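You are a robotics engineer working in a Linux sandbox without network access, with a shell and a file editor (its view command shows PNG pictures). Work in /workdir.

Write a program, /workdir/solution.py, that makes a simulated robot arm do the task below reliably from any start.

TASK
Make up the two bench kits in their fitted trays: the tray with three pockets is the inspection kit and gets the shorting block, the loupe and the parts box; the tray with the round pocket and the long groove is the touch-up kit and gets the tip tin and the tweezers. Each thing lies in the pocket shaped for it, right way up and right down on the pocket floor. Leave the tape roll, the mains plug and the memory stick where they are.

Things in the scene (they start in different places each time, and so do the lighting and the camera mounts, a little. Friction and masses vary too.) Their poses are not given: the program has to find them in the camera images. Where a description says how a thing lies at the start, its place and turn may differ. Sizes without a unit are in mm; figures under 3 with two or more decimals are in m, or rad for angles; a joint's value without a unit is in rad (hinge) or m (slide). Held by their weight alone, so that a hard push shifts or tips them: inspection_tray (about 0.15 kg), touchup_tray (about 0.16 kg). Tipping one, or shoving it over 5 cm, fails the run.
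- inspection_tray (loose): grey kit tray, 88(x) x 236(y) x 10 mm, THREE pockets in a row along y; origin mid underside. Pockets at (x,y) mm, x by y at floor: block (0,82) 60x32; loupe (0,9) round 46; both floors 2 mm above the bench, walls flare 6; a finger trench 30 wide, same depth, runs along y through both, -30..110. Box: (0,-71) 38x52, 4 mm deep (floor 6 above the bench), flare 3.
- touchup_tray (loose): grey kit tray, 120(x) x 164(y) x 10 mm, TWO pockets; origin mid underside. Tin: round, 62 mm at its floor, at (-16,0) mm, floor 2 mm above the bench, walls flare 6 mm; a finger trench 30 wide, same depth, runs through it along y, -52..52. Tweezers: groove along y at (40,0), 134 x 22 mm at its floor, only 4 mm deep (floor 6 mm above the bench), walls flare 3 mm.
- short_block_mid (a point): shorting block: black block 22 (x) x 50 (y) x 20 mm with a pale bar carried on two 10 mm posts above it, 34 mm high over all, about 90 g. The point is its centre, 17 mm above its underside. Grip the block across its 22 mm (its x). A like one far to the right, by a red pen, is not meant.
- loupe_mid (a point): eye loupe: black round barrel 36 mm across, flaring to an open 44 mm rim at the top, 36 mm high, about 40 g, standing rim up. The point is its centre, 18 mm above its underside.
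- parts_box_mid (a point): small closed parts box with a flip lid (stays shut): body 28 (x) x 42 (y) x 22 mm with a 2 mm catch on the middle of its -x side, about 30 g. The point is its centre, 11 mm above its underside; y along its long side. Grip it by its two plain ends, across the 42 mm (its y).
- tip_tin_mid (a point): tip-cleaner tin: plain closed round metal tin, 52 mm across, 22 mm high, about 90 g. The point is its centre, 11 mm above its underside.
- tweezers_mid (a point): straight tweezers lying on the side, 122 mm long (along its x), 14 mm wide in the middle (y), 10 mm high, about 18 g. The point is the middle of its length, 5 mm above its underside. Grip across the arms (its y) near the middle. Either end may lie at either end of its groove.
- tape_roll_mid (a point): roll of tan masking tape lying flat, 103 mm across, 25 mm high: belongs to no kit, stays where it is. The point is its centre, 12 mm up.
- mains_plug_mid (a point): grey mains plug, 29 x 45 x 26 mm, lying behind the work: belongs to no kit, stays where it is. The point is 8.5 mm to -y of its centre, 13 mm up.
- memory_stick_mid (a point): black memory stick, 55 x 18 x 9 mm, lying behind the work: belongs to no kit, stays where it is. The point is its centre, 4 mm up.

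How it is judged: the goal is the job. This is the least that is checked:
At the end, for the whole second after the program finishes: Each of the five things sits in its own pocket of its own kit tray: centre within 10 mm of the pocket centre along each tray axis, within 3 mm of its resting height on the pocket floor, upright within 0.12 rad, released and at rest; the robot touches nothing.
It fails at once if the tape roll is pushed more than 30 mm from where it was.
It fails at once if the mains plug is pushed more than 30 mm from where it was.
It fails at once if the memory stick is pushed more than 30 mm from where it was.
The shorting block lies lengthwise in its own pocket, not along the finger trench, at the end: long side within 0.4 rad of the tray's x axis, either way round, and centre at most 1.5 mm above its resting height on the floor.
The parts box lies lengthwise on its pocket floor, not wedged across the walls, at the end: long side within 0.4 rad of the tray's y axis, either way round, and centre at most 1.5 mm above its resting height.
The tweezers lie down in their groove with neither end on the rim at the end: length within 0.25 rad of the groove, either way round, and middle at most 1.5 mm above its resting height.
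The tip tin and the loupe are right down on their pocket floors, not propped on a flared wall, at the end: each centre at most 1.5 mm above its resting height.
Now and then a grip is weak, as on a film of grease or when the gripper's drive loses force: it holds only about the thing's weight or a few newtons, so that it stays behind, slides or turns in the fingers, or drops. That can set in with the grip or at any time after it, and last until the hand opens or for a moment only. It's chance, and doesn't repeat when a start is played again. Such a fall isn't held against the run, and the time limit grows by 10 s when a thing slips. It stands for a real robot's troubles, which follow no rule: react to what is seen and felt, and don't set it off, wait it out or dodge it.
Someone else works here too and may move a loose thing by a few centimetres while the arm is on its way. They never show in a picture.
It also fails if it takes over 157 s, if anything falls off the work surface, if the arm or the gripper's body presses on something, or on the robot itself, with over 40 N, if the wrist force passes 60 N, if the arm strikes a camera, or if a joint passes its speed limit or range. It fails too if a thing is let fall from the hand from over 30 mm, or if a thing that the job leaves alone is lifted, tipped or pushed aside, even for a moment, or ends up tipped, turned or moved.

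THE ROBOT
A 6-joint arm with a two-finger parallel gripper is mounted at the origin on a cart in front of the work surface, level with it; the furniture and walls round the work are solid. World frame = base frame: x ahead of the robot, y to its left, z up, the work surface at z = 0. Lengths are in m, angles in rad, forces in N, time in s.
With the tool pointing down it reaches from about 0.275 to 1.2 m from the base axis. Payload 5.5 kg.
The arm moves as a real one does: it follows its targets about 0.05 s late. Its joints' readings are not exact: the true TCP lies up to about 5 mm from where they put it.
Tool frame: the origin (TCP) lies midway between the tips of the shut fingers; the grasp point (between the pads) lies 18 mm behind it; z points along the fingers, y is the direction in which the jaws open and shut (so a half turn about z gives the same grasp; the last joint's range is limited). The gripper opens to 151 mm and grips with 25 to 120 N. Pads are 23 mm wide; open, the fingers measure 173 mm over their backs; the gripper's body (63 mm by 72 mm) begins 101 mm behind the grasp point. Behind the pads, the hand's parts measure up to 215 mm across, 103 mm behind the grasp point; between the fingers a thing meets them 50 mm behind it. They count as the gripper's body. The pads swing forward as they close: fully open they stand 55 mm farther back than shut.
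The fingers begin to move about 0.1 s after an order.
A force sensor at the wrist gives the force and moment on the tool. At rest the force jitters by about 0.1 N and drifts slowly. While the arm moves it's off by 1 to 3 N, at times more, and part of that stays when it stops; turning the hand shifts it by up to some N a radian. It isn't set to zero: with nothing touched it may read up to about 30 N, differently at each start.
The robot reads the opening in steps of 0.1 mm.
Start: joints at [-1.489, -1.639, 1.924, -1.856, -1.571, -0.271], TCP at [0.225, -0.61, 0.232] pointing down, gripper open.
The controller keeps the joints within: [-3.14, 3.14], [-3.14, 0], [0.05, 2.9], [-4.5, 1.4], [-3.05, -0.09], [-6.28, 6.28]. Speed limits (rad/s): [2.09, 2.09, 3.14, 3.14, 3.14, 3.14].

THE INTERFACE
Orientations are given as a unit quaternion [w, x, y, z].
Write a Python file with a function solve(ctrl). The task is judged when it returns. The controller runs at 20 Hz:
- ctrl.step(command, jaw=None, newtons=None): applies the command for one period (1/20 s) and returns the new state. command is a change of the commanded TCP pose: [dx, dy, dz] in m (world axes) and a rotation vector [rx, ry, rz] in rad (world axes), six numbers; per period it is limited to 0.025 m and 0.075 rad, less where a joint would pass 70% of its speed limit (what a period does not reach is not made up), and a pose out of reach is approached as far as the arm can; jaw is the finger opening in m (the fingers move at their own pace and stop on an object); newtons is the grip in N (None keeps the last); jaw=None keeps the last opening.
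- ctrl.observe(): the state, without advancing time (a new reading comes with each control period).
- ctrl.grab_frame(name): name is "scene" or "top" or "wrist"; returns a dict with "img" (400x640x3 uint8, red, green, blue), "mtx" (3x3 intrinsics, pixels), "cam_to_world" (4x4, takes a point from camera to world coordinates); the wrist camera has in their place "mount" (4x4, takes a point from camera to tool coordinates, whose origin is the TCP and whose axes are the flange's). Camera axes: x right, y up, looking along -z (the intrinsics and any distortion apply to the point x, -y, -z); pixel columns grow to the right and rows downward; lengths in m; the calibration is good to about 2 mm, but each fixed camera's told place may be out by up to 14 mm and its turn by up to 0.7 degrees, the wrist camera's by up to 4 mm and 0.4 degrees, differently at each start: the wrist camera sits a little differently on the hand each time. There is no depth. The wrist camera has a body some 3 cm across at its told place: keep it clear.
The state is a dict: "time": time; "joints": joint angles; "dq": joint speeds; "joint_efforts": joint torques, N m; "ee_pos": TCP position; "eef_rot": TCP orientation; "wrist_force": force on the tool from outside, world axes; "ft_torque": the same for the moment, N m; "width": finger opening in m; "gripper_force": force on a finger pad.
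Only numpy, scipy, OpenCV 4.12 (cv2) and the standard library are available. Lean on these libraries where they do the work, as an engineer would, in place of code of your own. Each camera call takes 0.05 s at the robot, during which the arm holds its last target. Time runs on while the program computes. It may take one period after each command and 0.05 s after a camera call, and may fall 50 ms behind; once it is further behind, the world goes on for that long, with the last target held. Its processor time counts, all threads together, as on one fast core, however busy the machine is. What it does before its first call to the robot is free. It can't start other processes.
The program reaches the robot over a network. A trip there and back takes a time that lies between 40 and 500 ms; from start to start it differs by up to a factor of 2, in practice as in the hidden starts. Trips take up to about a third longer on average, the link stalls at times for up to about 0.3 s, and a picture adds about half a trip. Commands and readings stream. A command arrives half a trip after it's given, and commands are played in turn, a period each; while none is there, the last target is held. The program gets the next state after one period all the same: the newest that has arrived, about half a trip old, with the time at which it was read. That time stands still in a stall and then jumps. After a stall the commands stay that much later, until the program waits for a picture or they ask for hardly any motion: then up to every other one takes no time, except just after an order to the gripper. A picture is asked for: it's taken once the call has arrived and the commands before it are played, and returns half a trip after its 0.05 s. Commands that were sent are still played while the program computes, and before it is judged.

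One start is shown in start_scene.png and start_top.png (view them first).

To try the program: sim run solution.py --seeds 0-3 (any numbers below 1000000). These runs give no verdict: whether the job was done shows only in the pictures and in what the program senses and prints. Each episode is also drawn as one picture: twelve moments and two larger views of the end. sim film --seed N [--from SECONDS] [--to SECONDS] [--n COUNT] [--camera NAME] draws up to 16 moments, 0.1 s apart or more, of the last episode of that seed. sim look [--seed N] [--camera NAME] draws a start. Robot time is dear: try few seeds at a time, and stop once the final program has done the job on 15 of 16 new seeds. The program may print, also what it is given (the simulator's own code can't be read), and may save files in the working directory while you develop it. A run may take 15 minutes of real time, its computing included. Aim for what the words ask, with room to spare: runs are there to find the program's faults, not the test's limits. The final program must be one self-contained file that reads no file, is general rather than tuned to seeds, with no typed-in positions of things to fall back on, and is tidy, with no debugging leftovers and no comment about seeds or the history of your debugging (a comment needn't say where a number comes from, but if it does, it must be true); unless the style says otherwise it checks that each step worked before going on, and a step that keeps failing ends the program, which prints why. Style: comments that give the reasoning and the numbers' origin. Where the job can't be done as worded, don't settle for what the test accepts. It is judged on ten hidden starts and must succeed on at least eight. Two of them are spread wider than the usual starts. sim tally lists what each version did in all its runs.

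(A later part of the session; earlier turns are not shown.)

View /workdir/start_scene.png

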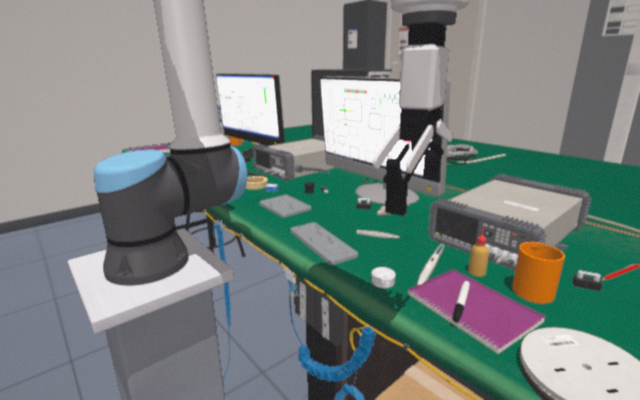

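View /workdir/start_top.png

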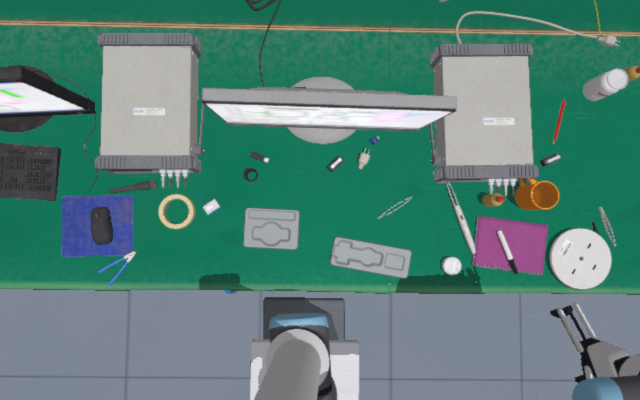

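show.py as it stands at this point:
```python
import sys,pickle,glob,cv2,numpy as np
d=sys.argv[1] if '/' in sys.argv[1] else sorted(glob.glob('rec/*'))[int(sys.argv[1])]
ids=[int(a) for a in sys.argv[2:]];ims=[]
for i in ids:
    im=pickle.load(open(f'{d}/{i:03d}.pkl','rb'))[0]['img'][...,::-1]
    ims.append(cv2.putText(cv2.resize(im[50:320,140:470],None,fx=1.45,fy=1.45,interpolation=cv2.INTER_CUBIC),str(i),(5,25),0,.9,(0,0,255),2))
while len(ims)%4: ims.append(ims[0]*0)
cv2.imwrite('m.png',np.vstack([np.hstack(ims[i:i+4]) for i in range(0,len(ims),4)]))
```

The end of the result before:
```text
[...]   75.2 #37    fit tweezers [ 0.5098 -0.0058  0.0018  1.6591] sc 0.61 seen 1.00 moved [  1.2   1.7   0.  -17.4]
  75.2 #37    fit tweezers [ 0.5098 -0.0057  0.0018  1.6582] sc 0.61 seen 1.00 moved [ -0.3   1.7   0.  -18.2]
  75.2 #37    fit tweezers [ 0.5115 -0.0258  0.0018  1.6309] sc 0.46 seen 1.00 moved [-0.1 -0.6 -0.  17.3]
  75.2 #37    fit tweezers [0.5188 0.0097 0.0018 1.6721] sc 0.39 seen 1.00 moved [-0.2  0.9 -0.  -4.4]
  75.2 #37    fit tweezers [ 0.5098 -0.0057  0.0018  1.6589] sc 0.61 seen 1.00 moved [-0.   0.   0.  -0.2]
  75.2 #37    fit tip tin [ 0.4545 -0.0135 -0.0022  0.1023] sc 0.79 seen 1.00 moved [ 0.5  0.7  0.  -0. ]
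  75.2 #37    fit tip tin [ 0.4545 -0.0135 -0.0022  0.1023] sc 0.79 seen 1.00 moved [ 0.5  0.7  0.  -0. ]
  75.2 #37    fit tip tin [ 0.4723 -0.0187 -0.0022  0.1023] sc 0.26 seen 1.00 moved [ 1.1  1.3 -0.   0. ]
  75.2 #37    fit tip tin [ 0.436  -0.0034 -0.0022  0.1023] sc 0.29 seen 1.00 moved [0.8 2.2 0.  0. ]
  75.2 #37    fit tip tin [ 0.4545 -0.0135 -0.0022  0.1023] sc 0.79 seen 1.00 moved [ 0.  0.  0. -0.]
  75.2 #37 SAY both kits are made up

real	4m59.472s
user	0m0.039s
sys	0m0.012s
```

View /workdir/pics/film_5_0.png

```bash
cd /workdir; python3 show.py -1 7 8 10 11 15 17 18 23 24 28 29 32 34 35 36 37
cat > st.py <<'E'
import pickle,glob,numpy as np,sys
np.set_printoptions(precision=1,suppress=True,linewidth=170,threshold=100000)
d=sys.argv[1] if '/' in sys.argv[1] else sorted(glob.glob('rec/*'))[int(sys.argv[1])]
for n in sys.argv[2:]:
    L=np.array(pickle.load(open(d+'/s%03d.st'%int(n),'rb')));L[:,[1,2,3,7,9,10,11,13]]*=1000;print(n,'t x y z fx fy fz w gf tz');print(L[:,[0,1,2,3,4,5,6,7,8,11]])
E
python3 st.py -1 11 21 24
```

View /workdir/m.png

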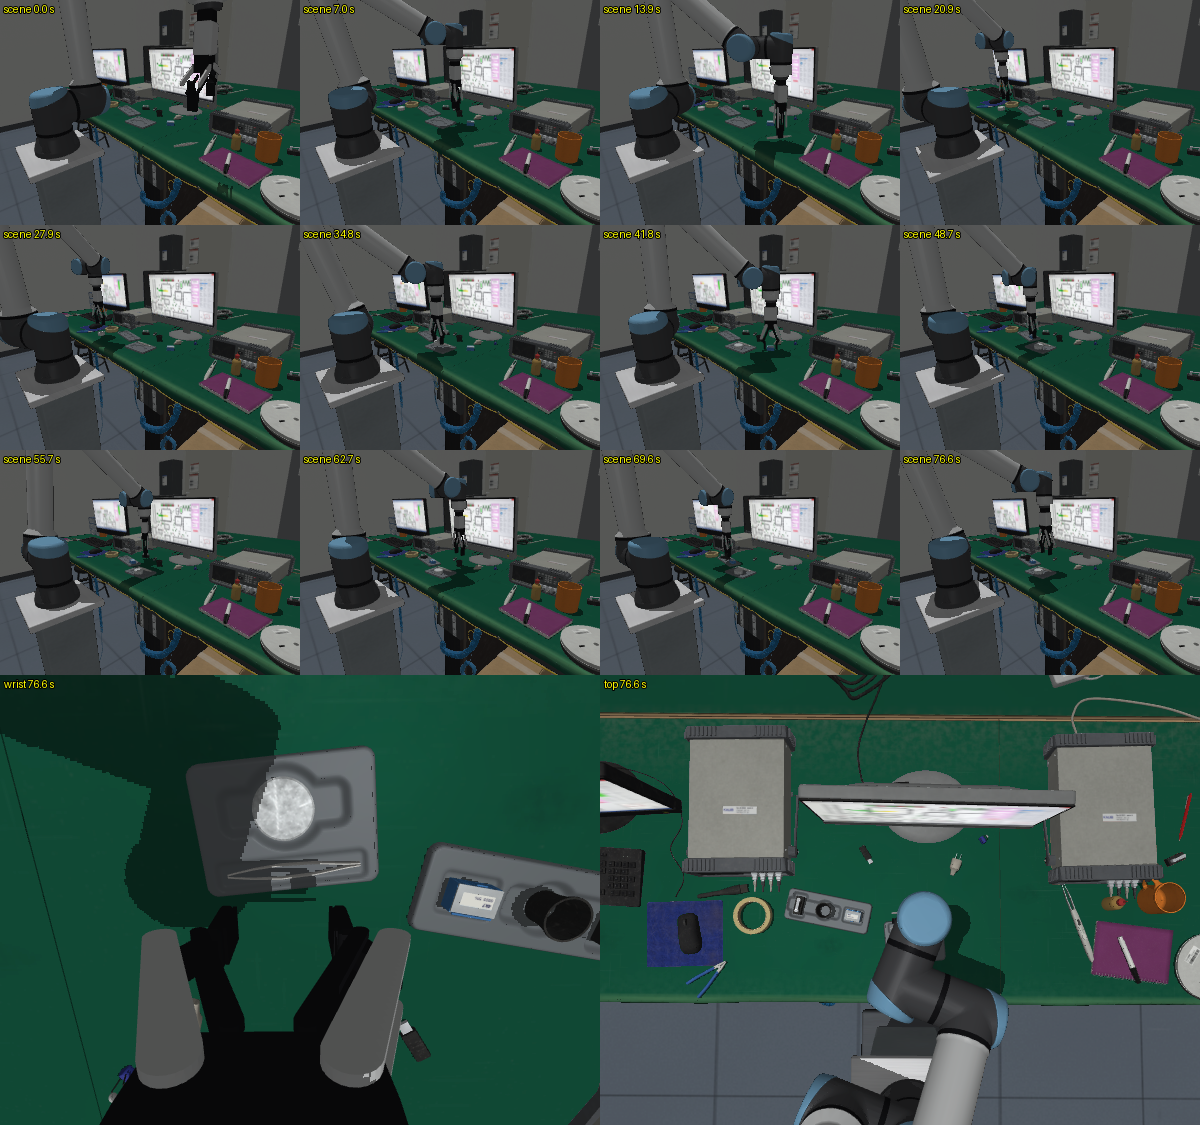

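```text
11 t x y z fx fy fz w gf tz
[[ 22.7 424.3 397.1  27.8   3.5   4.3  -8.6  69.9   0.   27.6]
 [ 22.8 424.3 397.1  27.8   3.4   4.4  -9.   69.9   0.   26.7]
 [ 22.8 424.3 397.1  27.8   3.5   4.3  -8.8  69.9   0.   24.9]
 [ 22.9 424.3 397.1  27.7   3.7   4.6  -8.6  69.9   0.   21.7]
 [ 22.9 424.3 397.1  27.5   3.3   4.8  -8.4  69.9   0.   17.6]
 [ 23.  424.4 397.1  27.1   3.1   4.   -9.1  69.9   0.   12.8]
 [ 23.  424.6 397.2  25.5   2.8   4.2  -7.4  69.9   0.    8.3]
 [ 23.1 424.8 397.2  22.3   3.1   4.3  -7.6  69.9   0.    4.7]
 [ 23.1 424.9 397.2  19.7   2.9   4.6  -7.6  69.9   0.    2.2]
 [ 23.2 424.9 397.2  13.6   2.3   4.6  -9.   69.9   0.    0.8]
 [ 23.2 424.8 397.1   9.7   3.1   4.8  -9.   69.9   0.    0.3]
 [ 23.3 424.6 397.    5.2   3.4   4.8  -9.6  69.9   0.    0.2]
 [ 23.3 424.5 397.    2.4   3.6   4.5  -9.9  69.9   0.    0.2]
 [ 23.4 424.4 397.    0.8   3.1   4.5  -9.7  69.9   0.    0.2]
 [ 23.4 424.5 396.9   0.3   3.5   4.5  -9.1  69.9   0.    0.2]
 [ 23.5 424.6 397.    0.1   3.5   4.8  -8.7  69.9   0.    0.2]
 [ 23.5 424.6 397.    0.1   3.2   4.7  -8.7  69.9   0.    0.2]
 [ 23.6 424.6 397.1   0.2   3.6   4.4  -8.7  65.    0.    0.2]
 [ 23.6 424.7 397.1   0.2   3.2   4.2  -8.8  57.1   0.    0.2]
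 [ 23.7 424.8 397.2   0.4   2.2   3.6   2.1  51.   24.8   0.2]
 [ 23.7 425.  397.3   0.5   2.8   4.1  -4.3  51.   25.5   0.2]
 [ 23.8 425.  397.3   0.5   2.6   4.   -4.3  51.   25.5   0.2]
 [ 23.8 425.  397.2   0.5   2.5   4.1  -4.1  51.   25.5   0.2]
 [ 23.9 425.  397.3   0.5   3.3   4.5  -5.9  51.   25.8   0.2]
 [ 23.9 425.  397.3   0.5   3.6   4.4  -9.2  51.5  13.8   0.4]
 [ 24.  424.8 397.1   0.3   3.1   4.4  -8.7  52.1   2.8   1.2]
 [ 24.  424.7 397.1   0.3   3.1   4.2  -8.8  52.3   1.9   3.1]
 [ 24.1 424.7 397.1   0.3   3.2   4.3  -8.8  52.3   1.7   6.2]
 [ 24.1 424.7 397.1   0.3   3.2   4.3  -8.8  52.3   1.7  10.4]
 [ 24.1 424.7 397.1   0.3   3.2   4.3  -8.8  52.3   1.7  15.2]
 [ 24.1 424.7 397.1   0.3   3.2   4.3  -8.8  52.3   1.7  20. ]
 [ 24.1 424.7 397.1   0.3   3.2   4.3  -8.8  52.3   1.7  24.2]
 [ 24.3 424.8 397.1   3.2   3.4   4.   -8.7  52.3   1.4  27.4]
 [ 24.4 424.8 397.1   3.2   3.4   4.5  -8.8  52.3   1.5  29.2]
 [ 24.4 424.4 396.9   4.6   2.6   4.1 -10.3  52.3   1.3  30. ]
 [ 24.5 424.3 396.9   6.2   2.5   4.2 -10.1  52.3   1.2  30.2]
 [ 24.5 424.5 397.   12.8   3.1   4.2  -8.9  52.1   1.5  30.2]
 [ 24.6 424.6 397.   17.7   3.4   4.6  -7.8  44.7   0.   30.2]
 [ 24.6 424.8 397.1  22.3   2.9   4.7  -8.3  32.1   0.   30.2]]
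21 t x y z fx fy fz w gf tz
[[  41.   574.6 -159.9   28.     3.1    5.1   -8.5   60.     0.    27.8]
 [  41.   574.6 -159.8   28.     3.1    5.1   -8.3   60.     0.    27. ]
 [  41.1  574.6 -159.9   28.     3.1    5.1   -8.5   60.     0.    25.1]
 [  41.1  574.6 -159.8   28.     3.2    5.1   -8.4   60.     0.    22. ]
 [  41.2  574.6 -159.9   27.8    3.1    5.2   -8.3   60.     0.    17.8]
 [  41.2  574.6 -159.9   27.1    3.3    4.8   -7.7   60.     0.    13.1]
 [  41.3  574.7 -159.9   25.4    3.6    4.9   -7.5   60.     0.     8.7]
 [  41.3  574.6 -159.8   22.5    3.9    5.    -7.7   60.     0.     5.1]
 [  41.4  574.6 -159.8   19.3    3.     4.9   -8.5   60.     0.     2.8]
 [  41.4  574.4 -159.7   13.1    4.     5.1   -9.6   60.     0.     1.5]
 [  41.5  574.3 -159.7    9.3    3.6    4.7   -9.9   60.     0.     1.1]
 [  41.5  574.1 -159.6    5.1    3.     4.7   -9.7   60.     0.     1.1]
 [  41.6  574.1 -159.5    3.3    3.3    4.9   -9.4   60.     0.     1.1]
 [  41.6  574.  -159.5    1.3    3.4    4.9   -9.7   60.     0.     1.1]
 [  41.7  574.1 -159.5    1.     3.4    4.9   -9.3   60.     0.     1.1]
 [  41.7  574.2 -159.6    0.9    3.5    5.1   -9.1   60.     0.     1.1]
 [  41.8  574.2 -159.6    0.9    3.     5.1   -8.7   60.     0.     1.1]
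 [  41.8  574.3 -159.6    1.     3.2    4.7   -9.    54.9    0.     1.1]
 [  41.9  574.3 -159.6    1.     3.     4.8   -8.8   48.3    0.     1.1]
 [  41.9  574.3 -159.7    1.1   -3.7    8.     5.4   41.5   23.4    1.1]
 [  42.   574.5 -159.8    1.3    3.8    4.4   -5.7   41.3   26.4    1.1]
 [  42.   574.5 -159.8    1.3    3.7    4.8   -6.2   41.3   26.3    1.1]
 [  42.1  574.5 -159.8    1.3    4.2    4.9   -6.4   41.3   26.3    1.1]
 [  42.1  574.6 -159.8    1.3    3.9    4.6   -6.6   41.3   26.3    1.2]
 [  42.2  574.4 -159.8    1.2    3.5    4.8   -9.5   42.2   10.3    2. ]
 [  42.2  574.3 -159.7    1.1    3.5    4.9   -8.5   42.2    8.1    3.9]
 [  42.2  574.3 -159.7    1.1    3.8    4.6   -8.8   42.2    7.8    7. ]
 [  42.3  574.2 -159.6    1.3    3.5    4.5  -10.    42.2    7.7   11.2]
 [  42.4  574.1 -159.6    1.7    3.7    4.3  -10.2   42.2    7.7   16. ]
 [  42.4  574.  -159.5    3.3    3.6    4.8  -10.5   42.2    7.7   20.8]
 [  42.5  574.  -159.5    6.     3.3    4.4  -10.8   42.2    7.7   25. ]
 [  42.5  574.  -159.5   10.5    3.1    4.7   -9.6   42.2    7.7   28.1]
 [  42.6  574.1 -159.5   15.2    2.5    4.3   -9.5   42.2    7.7   29.9]
 [  42.6  574.3 -159.6   19.9    4.2    4.9   -7.8   42.2    7.7   30.7]
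 [  42.7  574.3 -159.7   23.9    3.6    4.6   -8.8   42.2    7.7   30.9]
 [  42.7  574.4 -159.7   27.3    3.3    5.    -8.1   42.2    7.7   30.9]
 [  42.8  574.5 -159.7   29.6    3.5    5.    -8.1   42.2    7.7   30.9]]
24 t x y z fx fy fz w gf tz
[[ 46.5 535.7 158.2  16.7   2.9   4.1  -8.9  42.2   7.7  16.5]
 [ 46.5 535.7 158.2  16.7   2.6   3.9  -9.3  42.2   7.7  15.8]
 [ 46.5 535.7 158.2  16.7   3.1   4.3  -8.8  42.2   7.7  14.4]
 [ 46.6 535.7 158.2  16.7   3.    3.8  -8.8  42.2   7.7  12.5]
 [ 46.6 535.8 158.2  16.4   2.9   4.2  -8.3  42.2   7.7  10.8]
 [ 46.7 535.9 158.3  15.5   3.    4.5  -8.6  42.2   7.7   9.6]
 [ 46.8 536.1 158.3  14.1   3.1   4.4  -8.7  42.2   7.7   9.1]
 [ 46.8 536.1 158.4  12.3   3.1   4.4  -8.7  42.2   7.7   8.9]
 [ 46.8 536.  158.4  10.8   3.2   4.6  -9.4  42.2   7.7   8.9]
 [ 46.9 536.  158.4   9.5   3.2   4.4  -9.4  42.2   7.7   8.9]
 [ 47.  536.  158.5   9.    3.1   4.5  -9.6  42.2   7.7   8.9]
 [ 47.  536.  158.5   8.8   3.    4.6  -9.   42.2   7.7   8.6]
 [ 47.  536.  158.5   8.8   3.2   4.4  -9.   42.2   7.7   8.3]
 [ 47.1 536.1 158.5   8.9   2.9   4.3  -9.   42.2   7.7   8.1]
 [ 47.1 536.1 158.5   8.9   3.1   4.5  -9.   42.2   7.7   8.1]
 [ 47.2 536.2 158.4   8.7   3.2   4.7  -9.1  42.2   7.7   8.1]
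 [ 47.2 536.1 158.5   8.4   3.    4.6  -9.1  42.2   7.7   8. ]
 [ 47.3 536.1 158.5   8.2   3.1   4.3  -9.2  42.2   7.7   7.7]
 [ 47.3 536.1 158.5   8.1   2.9   4.3  -8.8  42.2   7.7   7.5]
 [ 47.4 536.1 158.5   8.1   2.9   4.6  -8.6  42.2   7.7   7.4]
 [ 47.5 536.1 158.4   8.    3.1   4.4  -8.7  42.2   7.7   7.4]
 [ 47.5 536.2 158.5   7.8   3.    4.3  -9.2  42.2   7.7   7.3]
 [ 47.5 536.1 158.5   7.6   3.    4.3  -9.1  42.2   7.7   7.1]
 [ 47.6 536.1 158.5   7.5   3.    4.2  -8.2  42.2   7.8   6.9]
 [ 47.6 536.1 158.5   7.4   3.    4.2  -8.3  42.2   7.8   6.8]
 [ 47.7 536.2 158.5   7.4   2.7   4.   -7.8  42.2   7.8   6.7]
 [ 47.7 536.2 158.4   7.2   2.8   4.1  -7.7  42.2   7.8   6.7]
 [ 47.8 536.2 158.5   7.1   2.7   3.9  -7.8  42.2   7.9   6.5]
 [ 47.9 536.2 158.5   6.8   3.1   3.9  -7.9  42.2   7.9   6.4]
 [ 47.9 536.2 158.4   6.8   3.2   3.9  -7.9  42.2   7.9   6.1]
 [ 48.  536.2 158.5   6.7   3.1   4.1  -7.9  42.2   7.7   6.1]
 [ 48.  536.2 158.4   6.6   3.    3.9  -7.9  42.2   7.7   6. ]
 [ 48.  536.2 158.5   6.4   3.2   4.   -7.7  42.2   7.7   5.9]
 [ 48.1 536.2 158.4   6.3   3.2   3.9  -8.2  42.2   7.7   5.7]
 [ 48.1 536.2 158.4   6.2   3.    3.9  -7.9  42.2   7.7   5.6]
 [ 48.2 536.2 158.4   6.1   3.1   3.9  -8.1  42.2   7.7   5.5]
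 [ 48.2 536.2 158.4   6.    2.7   3.7  -8.   42.2   7.7   5.4]
 [ 48.3 536.2 158.4   5.9   3.2   3.8  -7.8  42.2   7.7   5.3]
 [ 48.3 536.2 158.5   5.7   3.1   3.9  -8.1  42.3   7.7   5.2]
 [ 48.4 536.2 158.4   5.6   3.2   4.1  -8.   42.3   7.7   5. ]
 [ 48.5 536.2 158.4   5.5   3.1   4.   -7.9  42.3   7.7   4.9]
 [ 48.5 536.2 158.4   5.4   3.2   4.   -7.8  42.3   7.7   4.8]
 [ 48.5 536.2 158.4   5.3   2.9   3.9  -7.7  42.3   7.7   4.7]
 [ 48.6 536.2 158.5   5.1   3.2   3.8  -8.   42.3   7.7   4.6]
 [ 48.6 536.2 158.4   5.    3.1   3.9  -7.8  42.3   7.7   4.4]
 [ 48.7 536.2 158.5   4.9   3.2   4.1  -7.9  42.3   7.7   4.3]
 [ 48.8 536.2 158.4   4.7   3.2   4.2  -7.7  42.3   7.7   4.2]
 [ 48.8 536.2 158.4   4.7   3.    4.2  -7.9  42.3   7.7   4. ]
 [ 48.9 536.2 158.4   4.5   3.2   4.1  -7.9  42.3   7.7   4. ]
 [ 48.9 536.2 158.4   4.4   3.1   4.1  -7.6  42.3   7.7   3.8]
 [ 49.  536.2 158.5   4.2   3.5   4.2  -7.8  42.3   7.7   3.7]
 [ 49.  536.2 158.4   4.1   3.4   4.   -7.8  42.3   7.7   3.5]
 [ 49.  536.2 158.4   4.1   3.2   4.1  -7.8  42.3   7.7   3.4]
 [ 49.1 536.3 158.5   3.9   3.2   4.2  -7.8  42.3   7.7   3.4]
 [ 49.1 536.2 158.4   3.8   2.6   4.1  -5.6  42.3   8.    3.2]
 [ 49.2 536.3 158.5   3.7   2.7   4.2  -4.5  42.3   7.9   3.1]
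 [ 49.2 536.4 158.5   3.7   2.5   4.3  -3.9  42.3   7.9   3.9]
 [ 49.3 536.5 158.5   3.7   2.8   4.3  -3.1  42.3   7.9   3.9]
 [ 49.4 536.6 158.5   3.6   2.5   4.6  -2.1  42.3   8.    3.9]
 [ 49.4 536.7 158.5   3.6   2.9   4.3  -1.9  42.5   7.8   3.9]
 [ 49.5 536.4 158.5   3.9   3.1   4.3  -8.7  42.5   4.    3.9]
 [ 49.5 536.3 158.4   4.    3.4   4.2  -8.9  42.5   4.    3.9]
 [ 49.5 536.2 158.5   4.    3.1   4.4  -8.8  46.3   0.    3.9]
 [ 49.6 536.2 158.5   4.    2.9   4.4  -8.5  51.    0.    3.9]
 [ 49.6 536.2 158.5   3.9   3.1   4.6  -8.9  52.    0.    3.9]
 [ 49.7 536.2 158.5   3.9   3.3   4.2  -8.7  52.    0.    4.1]
 [ 49.7 536.1 158.5   3.9   3.3   4.4  -9.   52.    0.    4.9]
 [ 49.8 536.2 158.5   3.9   3.3   4.2  -8.8  52.    0.    6.8]
 [ 49.8 536.2 158.4   3.9   3.3   4.3  -8.8  52.    0.    9.9]
 [ 49.9 536.1 158.5   4.1   3.2   4.2  -9.2  52.    0.   14.1]
 [ 49.9 536.  158.5   4.5   3.4   4.4  -9.3  52.    0.   18.9]
 [ 50.  535.9 158.5   6.1   3.6   4.2  -9.9  52.    0.   23.9]
 [ 50.  535.9 158.5   8.3   3.6   4.8  -9.9  52.    0.   28.9]
 [ 50.1 535.9 158.5  12.7   4.2   4.6  -9.6  52.    0.   33.9]
 [ 50.1 536.  158.4  17.4   3.    4.6  -9.   52.    0.   38.9]
 [ 50.2 536.  158.5  21.5   2.8   4.4  -8.8  52.    0.   43.9]
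 [ 50.2 536.1 158.5  24.9   2.9   4.5  -8.7  52.    0.   48.9]
 [ 50.3 536.1 158.5  31.7   3.6   4.3  -9.1  52.    0.   53.9]
 [ 50.4 536.2 158.5  37.5   3.2   4.5  -8.3  52.    0.   58.8]
 [ 50.4 536.2 158.5  42.5   3.6   4.3  -9.2  52.    0.   63.2]
 [ 50.5 536.2 158.4  47.5   3.4   4.4  -9.3  52.    0.   66.7]
 [ 50.5 536.1 158.5  53.4   2.7   4.6  -9.7  52.    0.   69. ]
 [ 50.5 536.2 158.4  57.5   2.7   4.3  -9.2  52.    0.   70.2]
 [ 50.6 536.2 158.5  59.8   3.3   4.   -8.4  52.    0.   70.6]
 [ 50.6 536.3 158.5  65.9   3.    4.6  -8.4  52.    0.   70.7]
 [ 50.7 536.4 158.5  68.6   3.1   4.3  -7.5  52.    0.   70.7]
 [ 50.7 536.4 158.5  69.8   3.1   4.3  -8.1  52.    0.   70.7]
 [ 50.7 536.4 158.5  69.8   3.1   4.3  -8.1  52.    0.   70.7]
 [ 50.7 536.4 158.5  69.8   3.1   4.3  -8.1  52.    0.   70.7]
 [ 50.9 536.2 158.5  70.8   2.9   4.   -9.2  52.    0.   70.7]
 [ 51.  536.2 158.5  70.8   3.    4.3  -8.9  55.8   0.   70.7]
 [ 51.  536.2 158.5  70.7   3.2   4.1  -9.   59.4   0.   70.7]
 [ 51.  536.2 158.4  70.7   3.1   4.2  -8.8  60.    0.   70.7]
 [ 51.1 536.2 158.5  70.7   3.3   4.1  -9.3  60.    0.   70.7]
 [ 51.1 536.1 158.5  70.7   3.1   4.   -9.1  60.    0.   70.7]]
```

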